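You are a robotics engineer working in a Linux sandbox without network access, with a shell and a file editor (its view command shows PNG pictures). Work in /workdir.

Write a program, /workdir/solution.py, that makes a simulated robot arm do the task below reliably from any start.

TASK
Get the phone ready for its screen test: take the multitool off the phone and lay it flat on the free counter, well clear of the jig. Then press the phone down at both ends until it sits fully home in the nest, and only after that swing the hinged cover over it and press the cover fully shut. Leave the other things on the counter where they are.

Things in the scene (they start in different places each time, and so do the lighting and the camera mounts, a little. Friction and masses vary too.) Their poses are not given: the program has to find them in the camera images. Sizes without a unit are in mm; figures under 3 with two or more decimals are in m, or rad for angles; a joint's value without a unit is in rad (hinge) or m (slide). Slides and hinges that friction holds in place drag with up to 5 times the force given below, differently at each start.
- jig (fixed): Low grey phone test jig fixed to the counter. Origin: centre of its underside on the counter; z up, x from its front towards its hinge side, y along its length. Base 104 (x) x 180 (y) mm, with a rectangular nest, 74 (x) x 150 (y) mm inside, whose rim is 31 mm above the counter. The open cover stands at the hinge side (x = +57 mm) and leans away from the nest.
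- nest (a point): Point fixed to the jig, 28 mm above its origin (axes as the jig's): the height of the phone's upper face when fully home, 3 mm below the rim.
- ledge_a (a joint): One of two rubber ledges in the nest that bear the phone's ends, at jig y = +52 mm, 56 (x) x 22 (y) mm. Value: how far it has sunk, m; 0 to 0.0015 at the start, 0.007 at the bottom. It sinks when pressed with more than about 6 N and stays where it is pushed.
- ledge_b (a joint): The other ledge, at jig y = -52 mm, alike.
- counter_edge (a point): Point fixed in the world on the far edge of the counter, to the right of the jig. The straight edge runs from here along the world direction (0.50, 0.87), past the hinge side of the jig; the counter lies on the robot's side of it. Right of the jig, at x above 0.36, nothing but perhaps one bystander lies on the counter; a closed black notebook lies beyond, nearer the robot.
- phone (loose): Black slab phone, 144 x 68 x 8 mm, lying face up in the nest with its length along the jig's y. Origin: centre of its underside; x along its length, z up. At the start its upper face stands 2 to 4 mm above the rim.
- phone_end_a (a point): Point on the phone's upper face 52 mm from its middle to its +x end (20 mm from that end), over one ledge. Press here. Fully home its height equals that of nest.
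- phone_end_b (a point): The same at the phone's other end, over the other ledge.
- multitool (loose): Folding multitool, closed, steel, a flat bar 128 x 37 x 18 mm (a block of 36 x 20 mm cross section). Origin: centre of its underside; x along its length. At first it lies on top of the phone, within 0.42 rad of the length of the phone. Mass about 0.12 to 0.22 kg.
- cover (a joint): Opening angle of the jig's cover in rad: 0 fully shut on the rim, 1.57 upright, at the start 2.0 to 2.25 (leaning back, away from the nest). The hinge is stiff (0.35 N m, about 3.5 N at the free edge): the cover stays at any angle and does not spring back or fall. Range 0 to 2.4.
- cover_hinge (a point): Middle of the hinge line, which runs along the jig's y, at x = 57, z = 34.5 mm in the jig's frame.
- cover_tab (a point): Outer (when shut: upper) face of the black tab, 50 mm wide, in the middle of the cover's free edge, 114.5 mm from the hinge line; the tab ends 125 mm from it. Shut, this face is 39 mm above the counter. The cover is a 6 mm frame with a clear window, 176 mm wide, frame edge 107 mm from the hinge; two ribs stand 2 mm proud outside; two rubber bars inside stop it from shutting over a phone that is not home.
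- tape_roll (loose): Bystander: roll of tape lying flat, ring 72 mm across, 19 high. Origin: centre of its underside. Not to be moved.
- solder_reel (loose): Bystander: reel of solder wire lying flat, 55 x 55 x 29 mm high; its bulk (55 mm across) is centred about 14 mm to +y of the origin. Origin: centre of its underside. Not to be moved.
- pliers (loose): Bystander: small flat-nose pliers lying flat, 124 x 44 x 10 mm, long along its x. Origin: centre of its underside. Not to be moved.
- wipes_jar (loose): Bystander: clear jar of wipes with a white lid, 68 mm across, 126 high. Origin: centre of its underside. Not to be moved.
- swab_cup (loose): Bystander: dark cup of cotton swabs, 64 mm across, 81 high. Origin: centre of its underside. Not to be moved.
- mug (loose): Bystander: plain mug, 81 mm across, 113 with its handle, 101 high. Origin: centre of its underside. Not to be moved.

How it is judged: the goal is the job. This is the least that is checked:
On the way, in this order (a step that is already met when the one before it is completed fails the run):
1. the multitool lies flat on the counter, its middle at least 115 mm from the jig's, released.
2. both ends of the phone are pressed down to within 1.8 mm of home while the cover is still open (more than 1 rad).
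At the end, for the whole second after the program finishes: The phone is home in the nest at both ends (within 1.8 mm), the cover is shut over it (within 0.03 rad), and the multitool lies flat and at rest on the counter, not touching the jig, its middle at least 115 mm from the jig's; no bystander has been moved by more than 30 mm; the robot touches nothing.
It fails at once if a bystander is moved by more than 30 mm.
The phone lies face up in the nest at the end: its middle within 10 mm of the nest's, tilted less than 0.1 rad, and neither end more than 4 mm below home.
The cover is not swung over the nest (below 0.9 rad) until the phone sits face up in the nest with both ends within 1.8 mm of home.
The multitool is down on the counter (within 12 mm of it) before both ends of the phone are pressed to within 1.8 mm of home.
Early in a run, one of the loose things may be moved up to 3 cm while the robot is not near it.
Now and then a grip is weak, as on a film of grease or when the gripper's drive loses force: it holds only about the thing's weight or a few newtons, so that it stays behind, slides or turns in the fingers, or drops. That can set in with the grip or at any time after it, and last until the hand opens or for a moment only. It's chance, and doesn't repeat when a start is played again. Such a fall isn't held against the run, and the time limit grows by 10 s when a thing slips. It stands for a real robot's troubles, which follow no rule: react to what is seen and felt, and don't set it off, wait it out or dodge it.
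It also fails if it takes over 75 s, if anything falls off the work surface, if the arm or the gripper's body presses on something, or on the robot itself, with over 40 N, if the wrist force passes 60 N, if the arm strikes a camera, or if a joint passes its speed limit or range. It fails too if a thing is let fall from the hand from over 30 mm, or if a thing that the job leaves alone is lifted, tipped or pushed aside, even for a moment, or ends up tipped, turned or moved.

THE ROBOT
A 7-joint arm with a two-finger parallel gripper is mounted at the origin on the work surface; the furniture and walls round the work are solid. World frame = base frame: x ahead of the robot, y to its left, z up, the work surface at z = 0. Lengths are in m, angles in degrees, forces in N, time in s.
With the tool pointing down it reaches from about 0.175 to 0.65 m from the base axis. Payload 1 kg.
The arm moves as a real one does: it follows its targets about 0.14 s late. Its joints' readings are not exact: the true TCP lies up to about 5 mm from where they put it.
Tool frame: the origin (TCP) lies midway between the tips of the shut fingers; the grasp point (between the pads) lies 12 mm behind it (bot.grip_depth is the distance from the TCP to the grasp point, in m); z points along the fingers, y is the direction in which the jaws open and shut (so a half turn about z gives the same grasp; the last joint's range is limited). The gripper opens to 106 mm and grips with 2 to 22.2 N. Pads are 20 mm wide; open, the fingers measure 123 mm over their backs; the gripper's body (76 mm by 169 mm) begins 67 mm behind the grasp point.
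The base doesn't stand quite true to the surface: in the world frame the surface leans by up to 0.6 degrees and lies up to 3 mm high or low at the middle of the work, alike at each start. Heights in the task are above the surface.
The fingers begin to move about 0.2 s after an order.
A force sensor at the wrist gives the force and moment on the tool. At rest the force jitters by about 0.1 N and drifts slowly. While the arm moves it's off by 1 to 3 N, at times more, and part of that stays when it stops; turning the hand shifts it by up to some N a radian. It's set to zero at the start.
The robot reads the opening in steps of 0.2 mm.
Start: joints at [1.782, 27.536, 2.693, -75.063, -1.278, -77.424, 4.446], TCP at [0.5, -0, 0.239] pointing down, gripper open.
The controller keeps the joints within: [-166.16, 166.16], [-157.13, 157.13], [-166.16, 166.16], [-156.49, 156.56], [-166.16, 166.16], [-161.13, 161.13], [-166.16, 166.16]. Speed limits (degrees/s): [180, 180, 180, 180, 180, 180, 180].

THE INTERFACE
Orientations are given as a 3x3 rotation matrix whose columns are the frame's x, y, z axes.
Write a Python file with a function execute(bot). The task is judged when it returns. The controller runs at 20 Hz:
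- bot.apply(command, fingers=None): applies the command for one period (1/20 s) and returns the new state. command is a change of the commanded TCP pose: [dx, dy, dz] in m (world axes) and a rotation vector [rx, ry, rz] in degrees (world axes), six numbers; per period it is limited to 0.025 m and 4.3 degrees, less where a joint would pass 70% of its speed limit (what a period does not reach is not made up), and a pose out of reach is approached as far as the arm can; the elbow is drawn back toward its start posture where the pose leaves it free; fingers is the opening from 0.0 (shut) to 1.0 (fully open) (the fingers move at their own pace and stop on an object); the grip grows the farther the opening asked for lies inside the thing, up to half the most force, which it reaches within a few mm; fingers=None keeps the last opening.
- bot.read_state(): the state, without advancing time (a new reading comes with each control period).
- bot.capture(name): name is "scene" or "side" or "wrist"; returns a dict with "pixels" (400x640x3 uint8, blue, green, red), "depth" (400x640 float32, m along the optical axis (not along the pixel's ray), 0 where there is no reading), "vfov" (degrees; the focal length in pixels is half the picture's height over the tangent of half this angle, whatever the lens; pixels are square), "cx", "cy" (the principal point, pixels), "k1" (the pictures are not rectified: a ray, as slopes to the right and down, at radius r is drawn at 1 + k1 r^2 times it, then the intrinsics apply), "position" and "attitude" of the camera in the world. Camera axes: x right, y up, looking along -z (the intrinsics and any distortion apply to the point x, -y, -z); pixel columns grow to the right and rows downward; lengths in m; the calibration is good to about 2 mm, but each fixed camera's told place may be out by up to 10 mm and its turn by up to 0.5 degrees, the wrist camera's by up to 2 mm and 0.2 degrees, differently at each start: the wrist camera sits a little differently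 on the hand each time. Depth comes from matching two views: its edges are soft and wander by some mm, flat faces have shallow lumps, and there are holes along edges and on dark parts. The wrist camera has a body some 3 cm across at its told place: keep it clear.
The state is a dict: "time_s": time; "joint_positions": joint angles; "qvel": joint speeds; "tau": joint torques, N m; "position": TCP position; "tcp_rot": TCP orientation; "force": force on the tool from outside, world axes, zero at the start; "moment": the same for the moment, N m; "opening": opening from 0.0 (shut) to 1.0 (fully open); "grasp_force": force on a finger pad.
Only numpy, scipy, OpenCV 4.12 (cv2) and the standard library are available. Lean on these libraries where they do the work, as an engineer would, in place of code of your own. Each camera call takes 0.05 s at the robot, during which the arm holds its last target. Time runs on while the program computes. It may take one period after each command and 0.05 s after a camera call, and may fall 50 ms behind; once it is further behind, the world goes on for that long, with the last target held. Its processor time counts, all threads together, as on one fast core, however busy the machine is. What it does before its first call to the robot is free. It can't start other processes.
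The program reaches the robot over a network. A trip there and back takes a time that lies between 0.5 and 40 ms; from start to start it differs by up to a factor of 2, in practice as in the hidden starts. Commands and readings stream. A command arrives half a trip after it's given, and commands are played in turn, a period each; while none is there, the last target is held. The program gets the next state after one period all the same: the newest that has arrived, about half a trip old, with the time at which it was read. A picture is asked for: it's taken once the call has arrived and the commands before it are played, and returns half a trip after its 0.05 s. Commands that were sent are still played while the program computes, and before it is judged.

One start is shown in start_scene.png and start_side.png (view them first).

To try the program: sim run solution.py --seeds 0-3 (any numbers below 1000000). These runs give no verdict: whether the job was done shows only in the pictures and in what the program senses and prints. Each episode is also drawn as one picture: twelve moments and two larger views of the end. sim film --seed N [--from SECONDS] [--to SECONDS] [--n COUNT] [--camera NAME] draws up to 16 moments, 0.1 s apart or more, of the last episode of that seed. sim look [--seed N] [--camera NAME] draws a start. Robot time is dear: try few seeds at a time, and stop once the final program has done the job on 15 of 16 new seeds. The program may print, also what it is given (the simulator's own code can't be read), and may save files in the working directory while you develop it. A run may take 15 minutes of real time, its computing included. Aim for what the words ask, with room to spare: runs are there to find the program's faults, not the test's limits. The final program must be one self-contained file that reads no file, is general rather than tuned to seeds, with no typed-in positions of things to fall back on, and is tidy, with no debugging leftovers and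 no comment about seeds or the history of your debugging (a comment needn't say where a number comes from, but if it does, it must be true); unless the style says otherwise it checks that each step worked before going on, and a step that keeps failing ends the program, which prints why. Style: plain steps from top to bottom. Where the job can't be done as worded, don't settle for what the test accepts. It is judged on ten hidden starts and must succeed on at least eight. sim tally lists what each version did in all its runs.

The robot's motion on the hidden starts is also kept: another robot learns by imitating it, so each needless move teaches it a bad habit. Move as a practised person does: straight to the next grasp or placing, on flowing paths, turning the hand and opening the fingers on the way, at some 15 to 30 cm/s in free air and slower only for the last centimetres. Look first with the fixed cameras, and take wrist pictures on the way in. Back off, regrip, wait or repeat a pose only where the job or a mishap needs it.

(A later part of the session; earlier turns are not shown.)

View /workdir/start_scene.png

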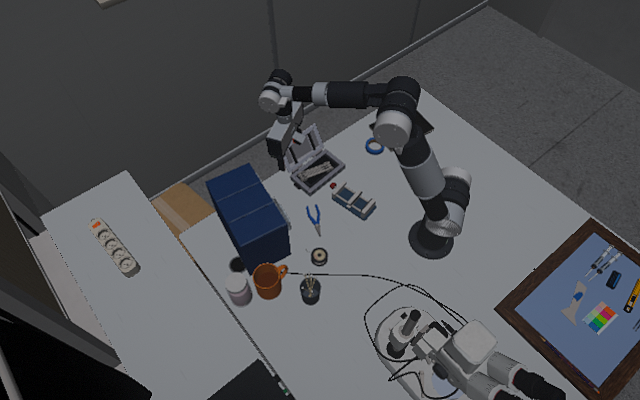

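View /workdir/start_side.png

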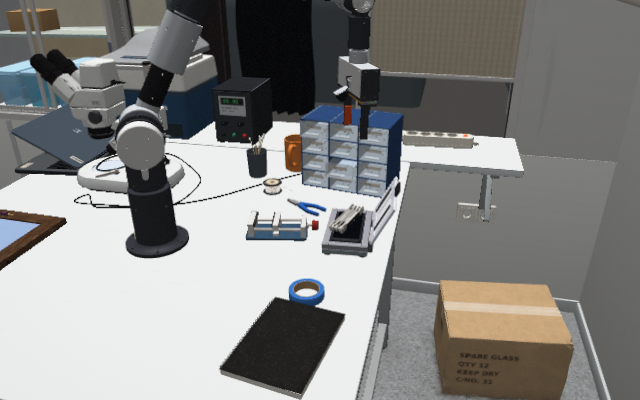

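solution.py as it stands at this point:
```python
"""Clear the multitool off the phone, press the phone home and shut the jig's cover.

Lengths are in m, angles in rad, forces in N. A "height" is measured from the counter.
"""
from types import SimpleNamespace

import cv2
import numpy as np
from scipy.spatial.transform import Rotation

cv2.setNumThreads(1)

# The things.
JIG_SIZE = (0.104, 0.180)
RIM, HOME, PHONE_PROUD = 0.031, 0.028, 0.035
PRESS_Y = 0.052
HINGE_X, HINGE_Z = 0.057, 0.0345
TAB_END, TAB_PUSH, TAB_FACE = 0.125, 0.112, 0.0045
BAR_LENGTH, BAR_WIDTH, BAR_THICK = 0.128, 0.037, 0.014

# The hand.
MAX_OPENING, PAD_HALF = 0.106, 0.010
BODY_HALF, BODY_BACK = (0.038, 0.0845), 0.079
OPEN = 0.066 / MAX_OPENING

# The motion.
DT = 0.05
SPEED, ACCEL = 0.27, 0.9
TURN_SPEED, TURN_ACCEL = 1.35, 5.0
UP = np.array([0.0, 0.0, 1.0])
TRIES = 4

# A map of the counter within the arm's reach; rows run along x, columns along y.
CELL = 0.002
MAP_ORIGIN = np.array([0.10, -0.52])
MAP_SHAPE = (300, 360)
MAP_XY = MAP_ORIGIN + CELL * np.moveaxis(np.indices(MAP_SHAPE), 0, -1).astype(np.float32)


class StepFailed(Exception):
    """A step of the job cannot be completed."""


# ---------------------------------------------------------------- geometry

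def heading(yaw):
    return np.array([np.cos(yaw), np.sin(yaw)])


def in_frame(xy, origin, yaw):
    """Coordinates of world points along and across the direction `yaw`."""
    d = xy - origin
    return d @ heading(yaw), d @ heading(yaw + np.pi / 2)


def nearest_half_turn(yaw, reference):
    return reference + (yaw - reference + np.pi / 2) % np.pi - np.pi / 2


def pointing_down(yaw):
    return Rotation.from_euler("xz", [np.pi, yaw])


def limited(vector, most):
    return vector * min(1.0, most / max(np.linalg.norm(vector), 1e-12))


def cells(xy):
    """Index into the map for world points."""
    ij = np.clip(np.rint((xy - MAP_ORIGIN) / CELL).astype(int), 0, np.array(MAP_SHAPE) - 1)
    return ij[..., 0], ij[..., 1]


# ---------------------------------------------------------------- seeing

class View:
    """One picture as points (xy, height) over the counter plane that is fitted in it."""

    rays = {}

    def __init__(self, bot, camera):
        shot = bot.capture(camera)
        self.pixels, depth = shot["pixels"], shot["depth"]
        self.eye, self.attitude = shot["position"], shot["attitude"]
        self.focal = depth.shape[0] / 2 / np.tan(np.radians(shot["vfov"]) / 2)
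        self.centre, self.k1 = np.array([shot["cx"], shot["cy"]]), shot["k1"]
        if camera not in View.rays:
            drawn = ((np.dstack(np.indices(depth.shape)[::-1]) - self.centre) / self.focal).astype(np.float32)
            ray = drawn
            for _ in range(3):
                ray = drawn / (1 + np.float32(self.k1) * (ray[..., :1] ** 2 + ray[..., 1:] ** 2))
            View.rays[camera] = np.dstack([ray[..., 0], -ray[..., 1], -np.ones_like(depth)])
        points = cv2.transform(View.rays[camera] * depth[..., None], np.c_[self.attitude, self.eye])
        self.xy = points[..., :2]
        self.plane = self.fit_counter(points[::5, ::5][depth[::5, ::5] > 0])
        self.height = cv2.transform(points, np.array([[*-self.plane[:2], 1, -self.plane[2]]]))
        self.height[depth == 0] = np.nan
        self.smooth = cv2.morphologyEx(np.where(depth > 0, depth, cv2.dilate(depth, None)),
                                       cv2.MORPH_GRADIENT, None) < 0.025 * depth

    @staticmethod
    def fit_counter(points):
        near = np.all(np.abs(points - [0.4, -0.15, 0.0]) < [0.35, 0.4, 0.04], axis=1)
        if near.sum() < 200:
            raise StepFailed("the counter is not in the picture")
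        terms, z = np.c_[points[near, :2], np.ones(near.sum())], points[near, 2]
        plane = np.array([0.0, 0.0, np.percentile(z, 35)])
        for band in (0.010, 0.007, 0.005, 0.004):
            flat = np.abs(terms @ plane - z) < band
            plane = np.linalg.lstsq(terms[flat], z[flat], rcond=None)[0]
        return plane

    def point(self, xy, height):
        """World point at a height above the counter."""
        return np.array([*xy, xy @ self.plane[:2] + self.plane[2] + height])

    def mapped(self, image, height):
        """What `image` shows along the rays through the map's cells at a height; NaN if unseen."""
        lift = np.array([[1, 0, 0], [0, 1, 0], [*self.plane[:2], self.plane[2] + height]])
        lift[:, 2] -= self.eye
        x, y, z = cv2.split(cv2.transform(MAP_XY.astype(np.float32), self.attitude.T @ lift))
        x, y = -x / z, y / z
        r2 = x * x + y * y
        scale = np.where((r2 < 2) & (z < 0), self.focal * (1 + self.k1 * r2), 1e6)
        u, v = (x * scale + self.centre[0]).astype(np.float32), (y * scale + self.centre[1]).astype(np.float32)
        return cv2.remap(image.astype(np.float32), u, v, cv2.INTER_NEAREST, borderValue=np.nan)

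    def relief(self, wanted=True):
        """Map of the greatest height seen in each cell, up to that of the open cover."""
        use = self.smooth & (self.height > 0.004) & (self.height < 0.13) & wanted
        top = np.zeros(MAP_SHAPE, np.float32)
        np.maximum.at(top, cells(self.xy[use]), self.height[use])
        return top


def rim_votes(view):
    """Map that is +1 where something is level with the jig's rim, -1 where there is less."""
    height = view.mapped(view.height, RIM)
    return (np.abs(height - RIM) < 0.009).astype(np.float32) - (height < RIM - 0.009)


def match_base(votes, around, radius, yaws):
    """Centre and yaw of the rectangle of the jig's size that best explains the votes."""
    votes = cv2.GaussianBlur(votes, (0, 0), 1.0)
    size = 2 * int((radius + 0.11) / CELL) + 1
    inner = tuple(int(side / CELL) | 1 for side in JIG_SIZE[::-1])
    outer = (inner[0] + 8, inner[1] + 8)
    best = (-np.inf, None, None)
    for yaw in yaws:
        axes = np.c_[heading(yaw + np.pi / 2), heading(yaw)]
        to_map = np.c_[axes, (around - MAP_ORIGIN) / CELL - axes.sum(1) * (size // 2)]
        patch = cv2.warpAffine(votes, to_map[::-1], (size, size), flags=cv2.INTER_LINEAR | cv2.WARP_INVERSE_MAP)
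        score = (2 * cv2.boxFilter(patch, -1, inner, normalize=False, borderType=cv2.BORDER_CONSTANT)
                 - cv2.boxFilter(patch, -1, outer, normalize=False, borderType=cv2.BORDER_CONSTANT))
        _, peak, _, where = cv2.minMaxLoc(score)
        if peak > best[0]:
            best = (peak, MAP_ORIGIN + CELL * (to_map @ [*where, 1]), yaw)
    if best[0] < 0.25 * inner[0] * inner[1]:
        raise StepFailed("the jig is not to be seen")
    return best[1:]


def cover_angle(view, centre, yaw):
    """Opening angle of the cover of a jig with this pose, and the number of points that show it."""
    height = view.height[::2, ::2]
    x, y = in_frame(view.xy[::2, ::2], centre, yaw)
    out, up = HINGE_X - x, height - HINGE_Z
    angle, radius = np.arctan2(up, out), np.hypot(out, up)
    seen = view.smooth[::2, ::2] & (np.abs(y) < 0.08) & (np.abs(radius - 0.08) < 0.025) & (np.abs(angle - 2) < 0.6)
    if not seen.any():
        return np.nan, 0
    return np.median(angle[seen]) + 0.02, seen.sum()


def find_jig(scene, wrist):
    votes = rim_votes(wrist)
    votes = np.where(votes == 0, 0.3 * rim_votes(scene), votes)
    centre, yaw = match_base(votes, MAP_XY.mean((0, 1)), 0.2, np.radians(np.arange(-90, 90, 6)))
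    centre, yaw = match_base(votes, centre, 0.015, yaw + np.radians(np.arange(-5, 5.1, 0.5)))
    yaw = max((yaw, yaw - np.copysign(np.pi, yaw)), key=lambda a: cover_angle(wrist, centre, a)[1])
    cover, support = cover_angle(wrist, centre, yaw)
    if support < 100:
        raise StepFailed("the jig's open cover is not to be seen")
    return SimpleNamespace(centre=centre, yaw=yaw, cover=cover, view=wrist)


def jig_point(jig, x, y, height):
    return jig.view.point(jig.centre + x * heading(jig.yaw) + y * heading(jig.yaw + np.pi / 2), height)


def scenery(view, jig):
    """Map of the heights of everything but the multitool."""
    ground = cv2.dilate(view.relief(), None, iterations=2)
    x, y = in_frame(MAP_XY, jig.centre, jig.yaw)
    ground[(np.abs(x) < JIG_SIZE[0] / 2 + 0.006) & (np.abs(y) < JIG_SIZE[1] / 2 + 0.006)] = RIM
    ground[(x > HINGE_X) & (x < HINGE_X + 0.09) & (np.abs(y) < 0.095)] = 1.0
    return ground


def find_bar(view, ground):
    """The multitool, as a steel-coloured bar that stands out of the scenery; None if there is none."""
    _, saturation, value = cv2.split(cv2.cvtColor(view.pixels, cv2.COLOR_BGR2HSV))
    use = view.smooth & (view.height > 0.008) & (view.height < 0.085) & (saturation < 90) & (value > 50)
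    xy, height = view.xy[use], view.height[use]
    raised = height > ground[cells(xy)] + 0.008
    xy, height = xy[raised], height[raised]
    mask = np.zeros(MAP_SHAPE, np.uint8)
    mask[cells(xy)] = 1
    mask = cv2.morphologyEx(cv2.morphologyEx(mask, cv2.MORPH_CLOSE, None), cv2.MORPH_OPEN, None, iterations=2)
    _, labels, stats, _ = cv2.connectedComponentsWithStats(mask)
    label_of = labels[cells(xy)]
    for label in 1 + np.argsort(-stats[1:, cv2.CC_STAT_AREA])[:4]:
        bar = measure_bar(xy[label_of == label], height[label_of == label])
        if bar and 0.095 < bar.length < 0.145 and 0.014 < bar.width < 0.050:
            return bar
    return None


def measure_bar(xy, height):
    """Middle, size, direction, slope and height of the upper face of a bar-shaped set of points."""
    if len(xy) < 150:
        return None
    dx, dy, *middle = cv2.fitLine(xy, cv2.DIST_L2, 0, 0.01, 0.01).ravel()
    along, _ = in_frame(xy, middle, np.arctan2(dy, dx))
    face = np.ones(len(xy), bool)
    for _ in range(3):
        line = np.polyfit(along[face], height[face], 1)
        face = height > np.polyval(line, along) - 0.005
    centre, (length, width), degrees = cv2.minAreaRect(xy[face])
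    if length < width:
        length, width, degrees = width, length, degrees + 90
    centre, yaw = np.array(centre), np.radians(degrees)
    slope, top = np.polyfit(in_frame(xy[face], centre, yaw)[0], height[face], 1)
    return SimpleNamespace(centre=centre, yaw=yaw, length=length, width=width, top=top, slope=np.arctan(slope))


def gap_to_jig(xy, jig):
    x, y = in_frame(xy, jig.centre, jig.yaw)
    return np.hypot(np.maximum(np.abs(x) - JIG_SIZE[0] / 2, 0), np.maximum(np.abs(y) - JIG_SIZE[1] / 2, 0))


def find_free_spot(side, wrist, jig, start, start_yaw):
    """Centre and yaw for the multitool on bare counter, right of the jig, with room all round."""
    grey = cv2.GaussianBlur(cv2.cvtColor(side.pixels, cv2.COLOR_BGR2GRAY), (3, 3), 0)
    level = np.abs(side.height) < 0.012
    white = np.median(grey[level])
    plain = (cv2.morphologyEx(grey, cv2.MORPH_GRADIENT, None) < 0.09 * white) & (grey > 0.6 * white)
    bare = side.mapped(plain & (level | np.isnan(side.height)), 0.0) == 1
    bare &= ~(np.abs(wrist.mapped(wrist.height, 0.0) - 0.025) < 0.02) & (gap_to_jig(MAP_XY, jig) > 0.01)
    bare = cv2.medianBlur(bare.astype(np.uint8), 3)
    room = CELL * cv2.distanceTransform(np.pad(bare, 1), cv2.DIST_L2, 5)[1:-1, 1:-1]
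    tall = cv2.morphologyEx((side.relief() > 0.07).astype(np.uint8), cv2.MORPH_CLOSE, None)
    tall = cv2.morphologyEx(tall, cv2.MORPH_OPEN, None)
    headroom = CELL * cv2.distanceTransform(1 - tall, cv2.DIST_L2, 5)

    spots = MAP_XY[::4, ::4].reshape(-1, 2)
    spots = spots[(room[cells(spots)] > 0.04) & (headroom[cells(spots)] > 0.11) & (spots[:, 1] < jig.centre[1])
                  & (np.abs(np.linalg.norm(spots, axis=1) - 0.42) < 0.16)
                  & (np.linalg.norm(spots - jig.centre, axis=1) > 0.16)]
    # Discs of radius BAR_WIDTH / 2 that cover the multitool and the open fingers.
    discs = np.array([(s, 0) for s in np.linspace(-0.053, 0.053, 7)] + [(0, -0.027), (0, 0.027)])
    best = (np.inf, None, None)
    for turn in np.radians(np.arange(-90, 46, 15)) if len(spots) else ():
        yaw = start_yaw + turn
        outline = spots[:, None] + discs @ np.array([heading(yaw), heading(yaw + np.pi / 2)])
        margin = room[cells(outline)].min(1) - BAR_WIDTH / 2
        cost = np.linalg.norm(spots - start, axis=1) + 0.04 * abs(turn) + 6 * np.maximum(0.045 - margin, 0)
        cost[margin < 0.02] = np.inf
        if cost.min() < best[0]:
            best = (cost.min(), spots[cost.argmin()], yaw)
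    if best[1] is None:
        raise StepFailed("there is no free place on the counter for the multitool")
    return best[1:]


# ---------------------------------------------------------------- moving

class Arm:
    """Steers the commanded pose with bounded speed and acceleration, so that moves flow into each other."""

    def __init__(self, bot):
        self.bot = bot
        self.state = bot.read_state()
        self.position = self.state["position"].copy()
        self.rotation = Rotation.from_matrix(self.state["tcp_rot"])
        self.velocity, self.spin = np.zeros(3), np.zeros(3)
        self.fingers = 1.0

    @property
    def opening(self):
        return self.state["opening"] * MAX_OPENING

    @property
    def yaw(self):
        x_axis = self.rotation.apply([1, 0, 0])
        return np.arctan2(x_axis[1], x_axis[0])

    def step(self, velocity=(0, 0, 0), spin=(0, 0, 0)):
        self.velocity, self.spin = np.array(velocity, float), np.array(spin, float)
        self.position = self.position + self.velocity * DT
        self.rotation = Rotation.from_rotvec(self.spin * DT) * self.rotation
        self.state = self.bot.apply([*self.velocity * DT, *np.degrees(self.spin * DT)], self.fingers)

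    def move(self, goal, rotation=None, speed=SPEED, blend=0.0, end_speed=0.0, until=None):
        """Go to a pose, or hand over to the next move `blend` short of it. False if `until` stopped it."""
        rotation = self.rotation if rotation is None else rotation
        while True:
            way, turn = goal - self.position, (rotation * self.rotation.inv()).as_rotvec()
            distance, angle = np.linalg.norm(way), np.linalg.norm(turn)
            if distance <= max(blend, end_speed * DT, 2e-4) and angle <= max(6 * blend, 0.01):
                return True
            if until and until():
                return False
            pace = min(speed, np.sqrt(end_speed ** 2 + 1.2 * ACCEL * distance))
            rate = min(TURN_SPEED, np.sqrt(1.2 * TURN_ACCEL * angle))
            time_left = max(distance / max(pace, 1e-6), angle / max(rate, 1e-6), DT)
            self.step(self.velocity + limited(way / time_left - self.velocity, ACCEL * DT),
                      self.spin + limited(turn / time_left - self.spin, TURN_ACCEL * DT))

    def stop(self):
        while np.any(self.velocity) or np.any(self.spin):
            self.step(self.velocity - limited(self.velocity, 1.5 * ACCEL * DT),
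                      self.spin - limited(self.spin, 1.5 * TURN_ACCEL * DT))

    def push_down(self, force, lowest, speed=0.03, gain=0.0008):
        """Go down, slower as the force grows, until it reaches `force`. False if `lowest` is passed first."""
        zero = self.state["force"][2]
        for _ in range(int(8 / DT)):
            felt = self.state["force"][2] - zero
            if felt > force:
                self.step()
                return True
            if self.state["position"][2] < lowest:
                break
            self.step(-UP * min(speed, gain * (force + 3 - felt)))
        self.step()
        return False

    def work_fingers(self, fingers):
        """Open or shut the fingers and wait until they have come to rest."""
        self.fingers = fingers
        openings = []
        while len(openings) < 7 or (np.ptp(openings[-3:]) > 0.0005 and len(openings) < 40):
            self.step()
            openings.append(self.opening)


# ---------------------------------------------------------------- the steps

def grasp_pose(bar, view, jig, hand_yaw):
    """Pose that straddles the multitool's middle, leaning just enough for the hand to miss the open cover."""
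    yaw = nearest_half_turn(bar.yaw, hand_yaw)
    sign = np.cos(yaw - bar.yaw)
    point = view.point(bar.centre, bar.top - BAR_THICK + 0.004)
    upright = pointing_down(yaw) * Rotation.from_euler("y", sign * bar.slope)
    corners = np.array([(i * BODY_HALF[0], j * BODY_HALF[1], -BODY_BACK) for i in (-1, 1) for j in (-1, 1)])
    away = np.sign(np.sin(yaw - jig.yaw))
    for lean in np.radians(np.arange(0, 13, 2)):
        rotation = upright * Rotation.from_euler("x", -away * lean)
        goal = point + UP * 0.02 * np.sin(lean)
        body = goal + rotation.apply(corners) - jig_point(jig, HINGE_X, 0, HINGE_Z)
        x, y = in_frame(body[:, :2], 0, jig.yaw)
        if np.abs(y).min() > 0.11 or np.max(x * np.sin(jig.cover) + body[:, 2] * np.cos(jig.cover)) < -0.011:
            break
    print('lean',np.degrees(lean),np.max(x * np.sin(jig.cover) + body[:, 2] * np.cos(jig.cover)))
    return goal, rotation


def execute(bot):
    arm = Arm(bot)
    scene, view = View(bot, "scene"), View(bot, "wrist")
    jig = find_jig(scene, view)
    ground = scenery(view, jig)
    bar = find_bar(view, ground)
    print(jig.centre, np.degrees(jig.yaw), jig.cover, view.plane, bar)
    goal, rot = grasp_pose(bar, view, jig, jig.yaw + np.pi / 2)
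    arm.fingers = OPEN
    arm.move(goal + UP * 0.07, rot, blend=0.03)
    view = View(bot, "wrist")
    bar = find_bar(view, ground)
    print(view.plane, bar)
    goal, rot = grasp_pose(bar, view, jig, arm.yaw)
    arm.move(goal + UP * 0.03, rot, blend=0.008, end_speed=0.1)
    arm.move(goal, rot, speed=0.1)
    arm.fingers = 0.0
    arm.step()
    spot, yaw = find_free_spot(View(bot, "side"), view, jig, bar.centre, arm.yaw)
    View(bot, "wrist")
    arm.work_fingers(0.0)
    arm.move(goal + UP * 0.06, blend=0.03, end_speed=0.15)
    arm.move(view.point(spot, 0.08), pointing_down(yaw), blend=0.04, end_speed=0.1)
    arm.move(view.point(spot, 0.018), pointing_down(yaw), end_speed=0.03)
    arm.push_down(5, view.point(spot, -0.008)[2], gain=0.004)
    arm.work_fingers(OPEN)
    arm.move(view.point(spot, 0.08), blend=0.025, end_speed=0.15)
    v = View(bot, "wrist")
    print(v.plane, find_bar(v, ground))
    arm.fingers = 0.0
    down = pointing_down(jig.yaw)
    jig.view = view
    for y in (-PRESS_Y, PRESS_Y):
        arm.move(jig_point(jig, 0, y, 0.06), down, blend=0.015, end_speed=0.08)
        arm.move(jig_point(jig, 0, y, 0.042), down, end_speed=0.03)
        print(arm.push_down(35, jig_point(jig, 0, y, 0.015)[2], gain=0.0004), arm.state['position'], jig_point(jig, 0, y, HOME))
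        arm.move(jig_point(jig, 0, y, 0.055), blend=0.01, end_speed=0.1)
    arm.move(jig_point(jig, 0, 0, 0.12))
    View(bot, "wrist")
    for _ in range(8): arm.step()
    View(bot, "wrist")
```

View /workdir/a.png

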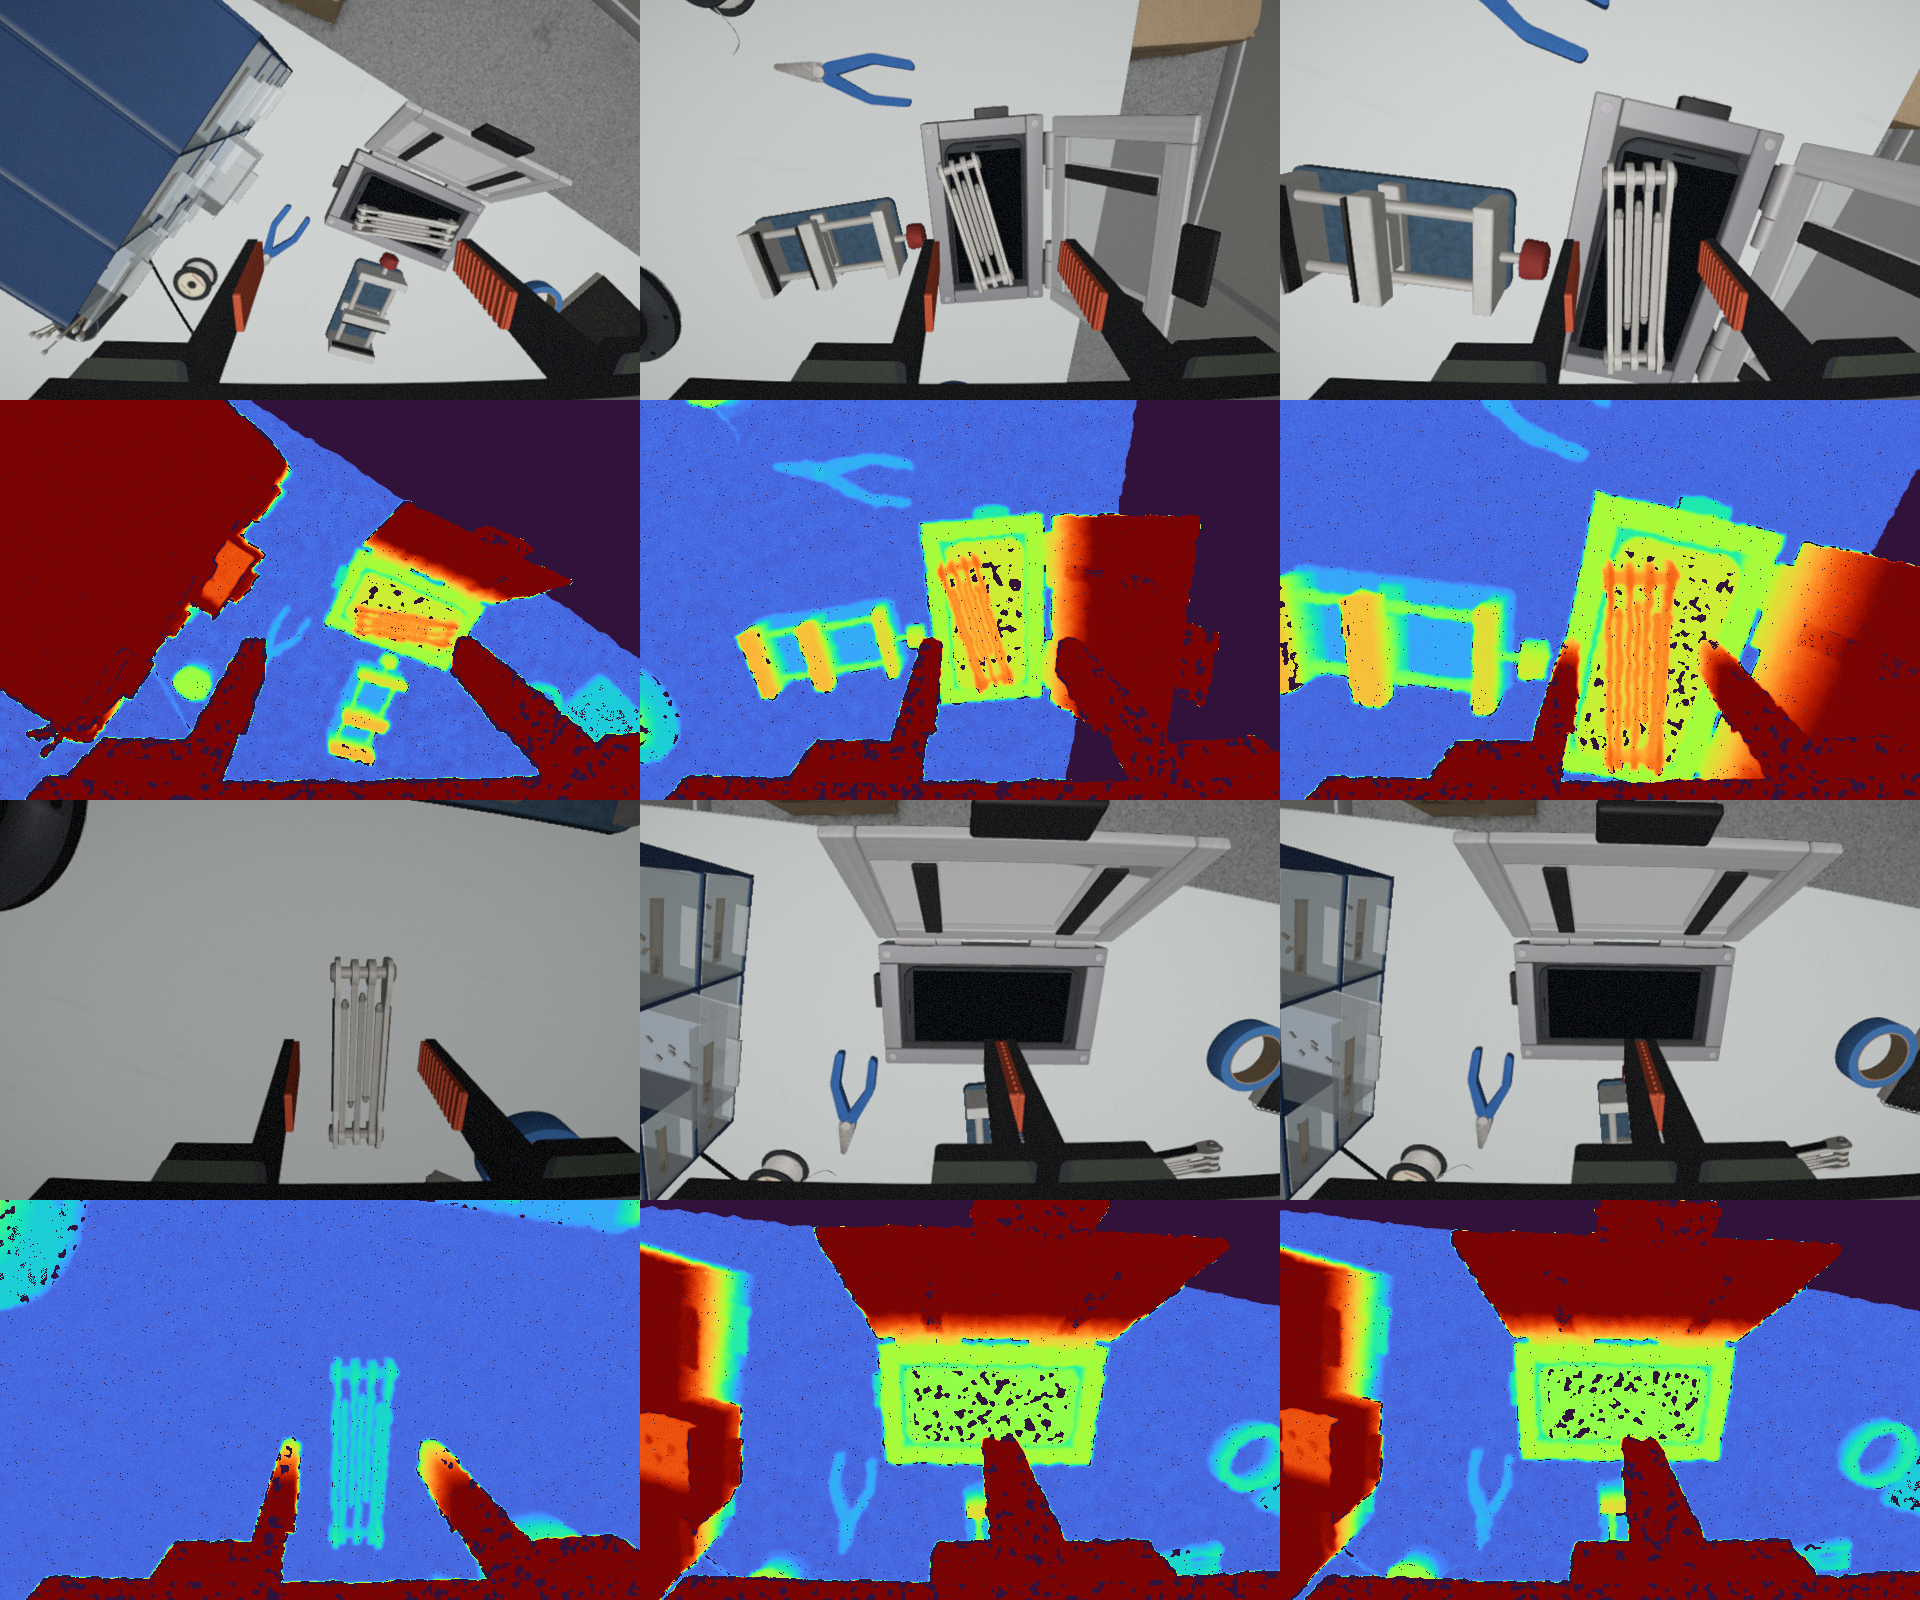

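```bash
cd /workdir; python3 - <<'E'
s=open('solution.py').read()
s=s[:s.index("# ---------------------------------------------------------------- moving")]
s=s.replace("from types import SimpleNamespace","from collections import deque\nfrom types import SimpleNamespace")
s=s.replace("from scipy.spatial","from scipy.interpolate import CubicHermiteSpline, make_interp_spline\nfrom scipy.spatial")
s=s.replace("""TAB_END, TAB_PUSH, TAB_FACE = 0.125, 0.112, 0.0045
BAR_LENGTH, BAR_WIDTH, BAR_THICK = 0.128, 0.037, 0.014
""","""TAB_END, TAB_PUSH, TAB_FACE = 0.125, 0.113, 0.0045  # from the hinge: end, where to push, outer face
BAR_LENGTH, BAR_WIDTH = 0.128, 0.037                # the multitool
BAR_TOP = 0.014                                     # mean height of its grooved upper face
""")
s=s.replace("OPEN = 0.066 / MAX_OPENING","OPEN = 0.062                                        # opening that straddles the multitool\nTIP_GAP = 0.005                                     # fingertips over the multitool's underside")
s=s.replace("SPEED, ACCEL = 0.27, 0.9","SPEED, ACCEL = 0.27, 0.8")
s=s.replace("""    mask = cv2.morphologyEx(cv2.morphologyEx(mask, cv2.MORPH_CLOSE, None), cv2.MORPH_OPEN, None, iterations=2)
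""","""    mask = cv2.morphologyEx(mask, cv2.MORPH_CLOSE, None, iterations=2)
    mask = cv2.morphologyEx(mask, cv2.MORPH_OPEN, None, iterations=2)
""")
s=s.replace("0.095 < bar.length < 0.145","0.075 < bar.length < 0.145")
s=s.replace('''def cover_angle(view, centre, yaw):
    """Opening angle of the cover of a jig with this pose, and the number of points that show it."""''','''def cover_angle(view, centre, yaw, least=1.4):
    """Opening angle of the cover of a jig with this pose, and the number of points that show it."""''')
s=s.replace('''    seen = view.smooth[::2, ::2] & (np.abs(y) < 0.08) & (np.abs(radius - 0.08) < 0.025) & (np.abs(angle - 2) < 0.6)
''','''    seen = view.smooth[::2, ::2] & (np.abs(y) < 0.08) & (np.abs(radius - 0.08) < 0.025)
    seen &= (angle > least) & (angle < 2.5)
''')
s=s.replace("np.median(angle[seen]) + 0.02","np.median(angle[seen]) + 0.02 * np.sign(np.median(angle[seen]) - np.pi / 2)")
s=s.replace('''    for turn in np.radians(np.arange(-90, 46, 15)) if len(spots) else ():
        yaw = start_yaw + turn
''','''    for yaw in start_yaw + np.radians(np.arange(-90, 91, 15)) if len(spots) else ():
''')
s=s.replace('''        cost = np.linalg.norm(spots - start, axis=1) + 0.04 * abs(turn) + 6 * np.maximum(0.045 - margin, 0)
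        cost[margin < 0.02] = np.inf
''','''        turning = abs(yaw - start_yaw) + abs(yaw - jig.yaw)
        cost = np.linalg.norm(spots - start, axis=1) + 0.03 * turning + 6 * np.maximum(0.04 - margin, 0)
        cost[(margin < 0.02) | (np.abs(yaw - np.arctan2(spots[:, 1], spots[:, 0])) > WRIST_RANGE)] = np.inf
''')
s=s.replace("TURN_SPEED, TURN_ACCEL = 1.35, 5.0","TURN_SPEED, TURN_ACCEL = 1.35, 5.0\nWRIST_RANGE = 2.5                                   # of the hand's yaw from the arm's bearing")
s=s.replace('''    def relief(self, wanted=True):
        """Map of the greatest height seen in each cell, up to that of the open cover."""
        use = self.smooth & (self.height > 0.004) & (self.height < 0.13) & wanted''','''    def relief(self):
        """Map of the greatest height seen in each cell, leaving out what is as high as the arm."""
        use = self.smooth & (self.height > 0.004) & (self.height < 0.13)''')
s+='''def lies_clear(bar, jig):
    """Whether the multitool lies flat on the counter and well clear of the jig."""
    axis = bar.centre + np.outer(np.linspace(-0.5, 0.5, 9) * BAR_LENGTH, heading(bar.yaw))
    return (bar.length > 0.11 and bar.width > 0.028 and abs(bar.top - BAR_TOP) < 0.004 and abs(bar.slope) < 0.04
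            and np.linalg.norm(bar.centre - jig.centre) > 0.15 and gap_to_jig(axis, jig).min() > 0.04)


def phone_above_home(view, jig):
    """How far the phone's face stands above home at either end, judged against the rim round it."""
    x, y = in_frame(view.xy, jig.centre, jig.yaw)
    level = np.abs(view.height - RIM) < 0.009
    x, y, height = x[level], y[level], view.height[level]
    excess = []
    for end in (-PRESS_Y, PRESS_Y):
        near = np.abs(y - end) < 0.012
        face, rim = height[near & (np.abs(x) < 0.025)], height[near & (np.abs(np.abs(x) - 0.045) < 0.003)]
        seen = min(len(face), len(rim)) > 20
        excess.append(np.median(face) - np.median(rim) + RIM - HOME if seen else np.nan)
    return np.array(excess)


# ---------------------------------------------------------------- moving

def rounded_path(points, radius):
    """Distances along, and points on, the line through `points` with its corners rounded off."""
    path = [points[0]]
    t = np.linspace(0, 1, 12)[:, None]
    for corner, following in zip(points[1:], points[2:]):
        enter = corner + limited(path[-1] - corner, radius)
        leave = corner + limited(0.6 * (following - corner), radius)
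        path.extend((1 - t) ** 2 * enter + 2 * t * (1 - t) * corner + t ** 2 * leave)
    path = np.array(path + [points[-1]])
    along = np.r_[0, np.cumsum(np.linalg.norm(np.diff(path, axis=0), axis=1) + 1e-7)]
    even = np.linspace(0, along[-1], 4 + int(along[-1] / 0.003))
    return even, make_interp_spline(along, path, k=1)(even)


class Arm:
    """Keeps the commanded pose and takes it along smooth paths."""

    def __init__(self, bot):
        self.bot = bot
        self.state = bot.read_state()
        self.position = self.state["position"].copy()
        self.rotation = Rotation.from_matrix(self.state["tcp_rot"])
        self.velocity = np.zeros(3)
        self.fingers = MAX_OPENING
        self.forces = deque([self.state["force"]], maxlen=5)
        self.zero = np.zeros(3)

    @property
    def opening(self):
        return self.state["opening"] * MAX_OPENING

    @property
    def force(self):
        return self.state["force"] - self.zero

    @property
    def yaw(self):
        x_axis = self.rotation.apply([1, 0, 0])
        return np.arctan2(x_axis[1], x_axis[0])

    def tare(self):
        self.zero = np.median(self.forces, axis=0)

    def step(self, shift=(0, 0, 0), turn=(0, 0, 0)):
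        self.position = self.position + shift
        self.rotation = Rotation.from_rotvec(turn) * self.rotation
        self.velocity = np.array(shift) / DT
        self.state = self.bot.apply([*shift, *np.degrees(turn)], self.fingers / MAX_OPENING)
        self.forces.append(self.state["force"])

    def move(self, *points, rotation=None, speed=SPEED, end_speed=0.0, radius=0.04, until=None):
        """Flow through `points`, turning to `rotation` on the way. False if `until` broke the move off."""
        lead = [self.position + 0.1 * self.velocity] if np.linalg.norm(self.velocity) > 0.05 else []
        along, path = rounded_path([self.position, *lead, *points], radius)
        length = along[-1]
        turn = np.zeros(3) if rotation is None else (rotation * self.rotation.inv()).as_rotvec()
        metres_per_rad = length / max(np.linalg.norm(turn), 1e-6)

        # The fastest speeds that the bends, the turning of the hand and the acceleration allow.
        bend = np.linalg.norm(np.diff(path, 2, axis=0), axis=1) / along[1] ** 2
        most = np.r_[np.linalg.norm(self.velocity), np.sqrt(1.5 * ACCEL / (bend + 1e-6)), end_speed]
        most = np.minimum(most, min(speed, TURN_SPEED * metres_per_rad))
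        accel = min(ACCEL, TURN_ACCEL * metres_per_rad)
        pace = np.sqrt((most ** 2 + 2 * accel * np.abs(along[:, None] - along)).min(1))
        times = np.r_[0, np.cumsum(2 * along[1] / (pace[1:] + pace[:-1]))]
        ticks = np.linspace(0, times[-1], int(np.ceil(times[-1] / DT)) + 1)
        stations = CubicHermiteSpline(times, along, pace)(ticks)

        for point, share in zip(make_interp_spline(along, path, k=1)(stations[1:]), np.diff(stations) / length):
            self.step(point - self.position, share * turn)
            if until and until():
                return False
            if np.linalg.norm(self.force) > 40 and self.force @ self.velocity < 0:
                self.unload()
                raise StepFailed("the hand ran into something")
        return True

    def unload(self):
        """Take the target back to where the hand is, so that it stops and no longer pushes."""
        self.step(limited(self.state["position"] - self.position, 0.02))
        self.velocity = np.zeros(3)

    def touch_down(self, lowest):
        """Creep down until something is felt."""
        while self.force[2] < 3.5 and self.state["position"][2] > lowest:
            self.step(-UP * 0.012 * DT)
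        self.step(UP * (self.state["position"][2] - self.position[2]))
        self.velocity = np.zeros(3)

    def press_to_stop(self, most, lowest):
        """Push down on something that yields until it is felt to bottom out; gives the z reached."""
        touched, drag = None, 0.0
        for _ in range(int(6 / DT)):
            z, force = self.state["position"][2], self.force[2]
            if touched is None and force > 3.5:
                touched = z
            sunk = 0.0 if touched is None else touched - z
            if 0.001 < sunk < 0.003:
                drag = max(drag, force)
            enough = min(most, drag + 9) if drag and sunk > 0.003 else most
            if force > enough or z < lowest:
                break
            self.step(-UP * DT * min(0.02, 0.0007 * (enough + 5 - force)))
        self.velocity = np.zeros(3)
        return self.state["position"][2]

    def wait_for_fingers(self, start):
        """Hold still until the fingers have left the opening `start` and come to rest."""
        for _ in range(int(1.5 / DT)):
            before = self.opening
            self.step()
            if abs(self.opening - start) > 0.003 and abs(self.opening - before) < 0.001:
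                return


# ---------------------------------------------------------------- the multitool

def grasp_pose(bar, view, jig, ground, hand_yaw):
    """Pose that straddles the multitool near its middle, with the hand clear of the cover."""
    bearing = np.arctan2(bar.centre[1], bar.centre[0])
    spare = WRIST_RANGE - np.pi / 2
    yaw = nearest_half_turn(bar.yaw, np.clip(hand_yaw, bearing - spare, bearing + spare))
    slope = bar.slope * np.cos(yaw - bar.yaw) if abs(bar.slope) > 0.06 else 0.0

    # The place along it, nearest to the middle, where both fingertips have room.
    tips = np.array([(i * PAD_HALF, j * across) for i in (-1, 0, 1) for j in (-1, 1) for across in (0.022, 0.038)])
    tips = tips @ np.array([heading(yaw), heading(yaw + np.pi / 2)])
    places = []
    for shift in np.linspace(-0.03, 0.03, 13):
        xy, height = bar.centre + shift * heading(yaw), bar.top - BAR_TOP + TIP_GAP + shift * slope
        below = ground[cells(xy + tips)]
        places.append((max(below[below < OUT_OF_BOUNDS].max(initial=0) - height, 0) + 0.1 * abs(shift), xy, height))
    point = view.point(*min(places, key=lambda place: place[0])[1:])

    # Lean away from the cover as little as will do.
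    upright = pointing_down(yaw) * Rotation.from_euler("y", slope)
    corners = np.array([(i * BODY_HALF[0], j * BODY_HALF[1], -BODY_BACK) for i in (-1, 1) for j in (-1, 1)])
    for lean in np.radians(np.arange(0, 15, 2)):
        rotation = upright * Rotation.from_euler("x", -np.sign(np.sin(yaw - jig.yaw)) * lean)
        goal = point + UP * 0.02 * np.sin(lean)
        body = goal + rotation.apply(corners) - jig_point(jig, HINGE_X, 0, HINGE_Z)
        x, y = in_frame(body[:, :2], 0, jig.yaw)
        if y.min() > 0.1 or y.max() < -0.1 or np.max(x * np.sin(jig.cover) + body[:, 2] * np.cos(jig.cover)) < -0.011:
            break
    print('DBG lean',np.degrees(lean),np.max(x * np.sin(jig.cover) + body[:, 2] * np.cos(jig.cover)).round(4),np.round(in_frame(bar.centre,jig.centre,jig.yaw),4),bar)
    return goal, rotation


def search_for_bar(arm, jig, ground):
    """Rise with open fingers and look for the multitool: here, then from higher up round the jig."""
    arm.fingers = MAX_OPENING
    here = arm.state["position"][:2]
    for xy, z in ((here, 0.15), ((here + jig.centre) / 2, 0.24), (jig.centre - [0.12, 0.08], 0.24)):
        arm.move(np.array([*xy, max(z, arm.position[2])]))
        view = View(arm.bot, "wrist")
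        bar = find_bar(view, ground)
        if bar:
            return bar, view
    raise StepFailed("the multitool is not to be seen")


def carry_off(arm, bar, view, jig, ground):
    """From above the multitool: grip it, lay it on the counter and rise. False after a mishap."""
    goal, rotation = grasp_pose(bar, view, jig, ground, arm.yaw)
    arm.tare()
    if not arm.move(goal + UP * 0.045, goal, rotation=rotation, speed=0.16, radius=0.02,
                    until=lambda: arm.force[2] > 10):
        arm.unload()
        print("The fingers met something on the way down.")
        return False
    arm.fingers = 0.0
    arm.step()
    spot, yaw = find_free_spot(View(arm.bot, "side"), view, jig, bar.centre, arm.yaw)
    arm.wait_for_fingers(OPEN)
    if not 0.015 < arm.opening < 0.045:
        arm.fingers = OPEN
        arm.wait_for_fingers(arm.opening)
        print("The fingers missed the multitool.")
        return False

    down = view.point(spot, TIP_GAP)
    carry_z = max(goal[2] + 0.035, view.point(spot, 0.075)[2])
    if not arm.move(np.array([*goal[:2], carry_z]), np.array([*spot, carry_z]), down + UP * 0.004,
                    rotation=pointing_down(yaw), end_speed=0.012, until=lambda: arm.opening < 0.012):
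        print("The multitool slipped from the fingers.")
        return False
    arm.tare()
    arm.touch_down(lowest=down[2] - 0.01)
    arm.fingers = OPEN
    arm.wait_for_fingers(arm.opening)
    arm.move(down + UP * 0.05, end_speed=0.18)
    return True


def clear_multitool(arm, jig):
    view, ground = jig.view, scenery(jig.view, jig)
    bar = find_bar(view, ground)
    for attempt in range(TRIES + 1):
        if bar is None:
            bar, view = search_for_bar(arm, jig, ground)
        print('DBG',bar)
        if lies_clear(bar, jig):
            return
        if attempt == TRIES:
            break

        # Come in over it and take a closer picture on the way.
        goal, rotation = grasp_pose(bar, view, jig, ground, (arm.yaw + jig.yaw) / 2)
        arm.fingers = OPEN
        arm.move(np.array([*goal[:2], max(goal[2] + 0.08, 0.11)]), rotation=rotation, end_speed=0.13)
        view = View(arm.bot, "wrist")
        bar = find_bar(view, ground)
        if attempt == 0:
            jig.view = view
        if bar and not lies_clear(bar, jig):
            bar = None if not carry_off(arm, bar, view, jig, ground) else find_bar(view := View(arm.bot, "wrist"), ground)
    raise StepFailed("the multitool could not be laid flat on the counter")


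# ---------------------------------------------------------------- the phone

def press_phone_home(arm, jig):
    """Press both ends of the phone down; gives the z at which the fingertips feel it when home."""
    arm.fingers = 0.0
    ends = sorted((-PRESS_Y, PRESS_Y), key=lambda y: np.linalg.norm(jig_point(jig, 0, y, 0) - arm.position))
    clear_z = max(jig_point(jig, 0, 0, 0.075)[2], arm.position[2])
    for most in (37, 44, 44):
        bottoms = []
        for y in ends:
            above = jig_point(jig, 0, y, PHONE_PROUD + 0.003)
            arm.move(np.array([*arm.position[:2], clear_z]), np.array([*above[:2], clear_z]), above,
                     rotation=pointing_down(jig.yaw), end_speed=0.02, radius=0.025)
            arm.tare()
            bottoms.append(arm.press_to_stop(most, lowest=above[2] - 0.02))
            clear_z = above[2] + 0.014
        arm.move(above + UP * 0.03, jig_point(jig, 0.015, 0.75 * y, 0.10), end_speed=0.2)
        excess = phone_above_home(View(arm.bot, "wrist"), jig)
        print('DBG press',np.round(bottoms,4),jig_point(jig,0,0,HOME)[2].round(4),excess.round(4))
        if np.ptp(bottoms) < 0.0015 and not np.any(excess > 0.002):
            return np.mean(bottoms)
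        print("The phone is not home yet.")
        clear_z = arm.position[2]
        ends.reverse()
    raise StepFailed("the phone does not go home in the nest")


# ---------------------------------------------------------------- the cover

def pushing_point(jig, angle):
    """Where the upright, shut fingers are when they bear on the back of the tab at this angle."""
    leans_back = angle > np.pi / 2
    radius = TAB_END if leans_back else TAB_PUSH
    overlap = TAB_END - TAB_PUSH + 0.012 * (angle - np.pi / 2) if leans_back else 0.0
    x = HINGE_X - radius * np.cos(angle) + TAB_FACE * np.sin(angle) + PAD_HALF
    return jig_point(jig, x, 0, HINGE_Z + radius * np.sin(angle) + TAB_FACE * np.cos(angle) - overlap)


def shut_cover(arm, jig, home_z):
    felt_offset = UP * (home_z - jig_point(jig, 0, 0, HOME)[2])
    back = np.array([*heading(jig.yaw), 0])
    shut_z = home_z + HINGE_Z + TAB_FACE - HOME
    angle = jig.cover
    for _ in range(TRIES):
        # Over the tab and down behind it, then round the hinge.
        arc = [pushing_point(jig, a) + felt_offset for a in np.linspace(angle, min(angle, 0.07), 24)]
        behind = arc[0] + back * 0.014 * np.sin(angle)
        over = behind + UP * 0.045
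        arm.move(over - back * 0.045, over, behind + UP * 0.02, end_speed=0.12, radius=0.025)
        arm.tare()
        if arm.move(behind, *arc, speed=0.15, end_speed=0.02, radius=0.012,
                    until=lambda: np.linalg.norm(arm.force) > 33):
            z = arm.press_to_stop(28, lowest=shut_z - 0.006)
            print('DBG cover',round(z-shut_z,4))
            if -0.0035 < z - shut_z < 0.0015:
                arm.move(arm.position + UP * 0.07)
                return
        else:
            arm.unload()
        print("The cover is not shut yet.")
        arm.move(np.array([*(arm.position + back * 0.01)[:2], 0.19]), jig_point(jig, 0, 0, 0.19))
        angle, support = cover_angle(View(arm.bot, "wrist"), jig.centre, jig.yaw, least=-0.02)
        if support < 100:
            raise StepFailed("the cover is not to be seen")
    raise StepFailed("the cover does not shut")


def execute(bot):
    arm = Arm(bot)
    try:
        jig = find_jig(View(bot, "scene"), View(bot, "wrist"))
        print('DBG jig',jig.centre.round(4),np.degrees(jig.yaw).round(1),round(jig.cover,3))
        clear_multitool(arm, jig)
        home_z = press_phone_home(arm, jig)
        shut_cover(arm, jig, home_z)
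    except StepFailed as reason:
        print("Stopped:", reason)
        return
    print("Done: the multitool is on the counter, the phone is home and the cover is shut.")
'''
s=s.replace("(np.abs(y) < 0.095)] = 1.0","(np.abs(y) < 0.095)] = OUT_OF_BOUNDS")
s=s.replace("MAP_SHAPE = (300, 360)","MAP_SHAPE = (300, 360)\nOUT_OF_BOUNDS = 1.0                                 # height entered for the cells under the open cover")
open('solution.py','w').write(s)
E
sed -i 's/    w=W()/    w=W(); np.set_printoptions(legacy="1.25")/' wrap.txt; ./go 0-1
```

```text
seed 0: ran (16.63 s, 0.07 s of it while the program computed)
  peaks (forces smoothed over 0.04 s; joint_speed as a share of its limit): {'wrist_N': 31.94, 'joint_speed': 0.39}
  printed:
    DBG jig [ 0.4533 -0.1256] -50.5 2.213
    DBG namespace(centre=array([ 0.46594158, -0.1108541 ]), yaw=0.2658406515295606, length=0.12439393252134323, width=0.034494347870349884, top=0.04807219570383392, slope=0.0020565437420463724)
    DBG lean 0.0 -0.0241 [-0.0033  0.0192] namespace(centre=array([ 0.46594158, -0.1108541 ]), yaw=0.2658406515295606, length=0.12439393252134323, width=0.034494347870349884, top=0.04807219570383392, slope=0.0020565437420463724)
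    DBG lean 0.0 -0.0227 [-0.0016  0.021 ] namespace(centre=array([ 0.46843204, -0.11102489]), yaw=0.2848516769053617, length=0.12044880539178848, width=0.033532798290252686, top=0.047985032263192284, slope=0.0062366407633240185)
    DBG namespace(centre=array([ 0.22082129, -0.17185377]), yaw=0.03423736802805791, length=0.12222563475370407, width=0.03323382884263992, top=0.014092205734309724, slope=0.0009117752736190887)
    DBG press [0.0294 0.0295] 0.0304 [0.0005 0.0005]
    DBG cover -0.001
    Done: the multitool is on the counter, the phone is home and the cover is shut.
    LOG 58631 t=15.3
seed 1: ran (16.72 s, 0.06 s of it while the program computed)
  peaks (forces smoothed over 0.04 s; joint_speed as a share of its limit): {'wrist_N': 32.93, 'joint_speed': 0.37}
  printed:
    DBG jig [ 0.4418 -0.0947] -20.5 2.221
    DBG namespace(centre=array([ 0.43187425, -0.09087233]), yaw=1.560310529476873, length=0.12400227785110474, width=0.03642274811863899, top=0.047362049453496535, slope=-0.007333430900251863)
    DBG lean 0.0 -0.0301 [-0.0106  0.0001] namespace(centre=array([ 0.43187425, -0.09087233]), yaw=1.560310529476873, length=0.12400227785110474, width=0.03642274811863899, top=0.047362049453496535, slope=-0.007333430900251863)
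    DBG lean 0.0 -0.0286 [-0.0088 -0.0003] namespace(centre=array([ 0.43340349, -0.09186809]), yaw=1.5703340020296588, length=0.12156882882118225, width=0.03485659137368202, top=0.047357415233890955, slope=-0.02314448466363739)
    DBG namespace(centre=array([ 0.22739656, -0.16860875]), yaw=2.3479456150319336, length=0.12053226679563522, width=0.03446556255221367, top=0.013940143603662523, slope=-0.018141852050213753)
    DBG press [0.0294 0.0291] 0.0297 [0.0006 0.0005]
    DBG cover -0.0011
    Done: the multitool is on the counter, the phone is home and the cover is shut.
    LOG 37704 t=15.4
seed 0 drawn, picture: /workdir/pics/film_7_0.png
seed 1 drawn, picture: /workdir/pics/film_7_1.png
2 run
```

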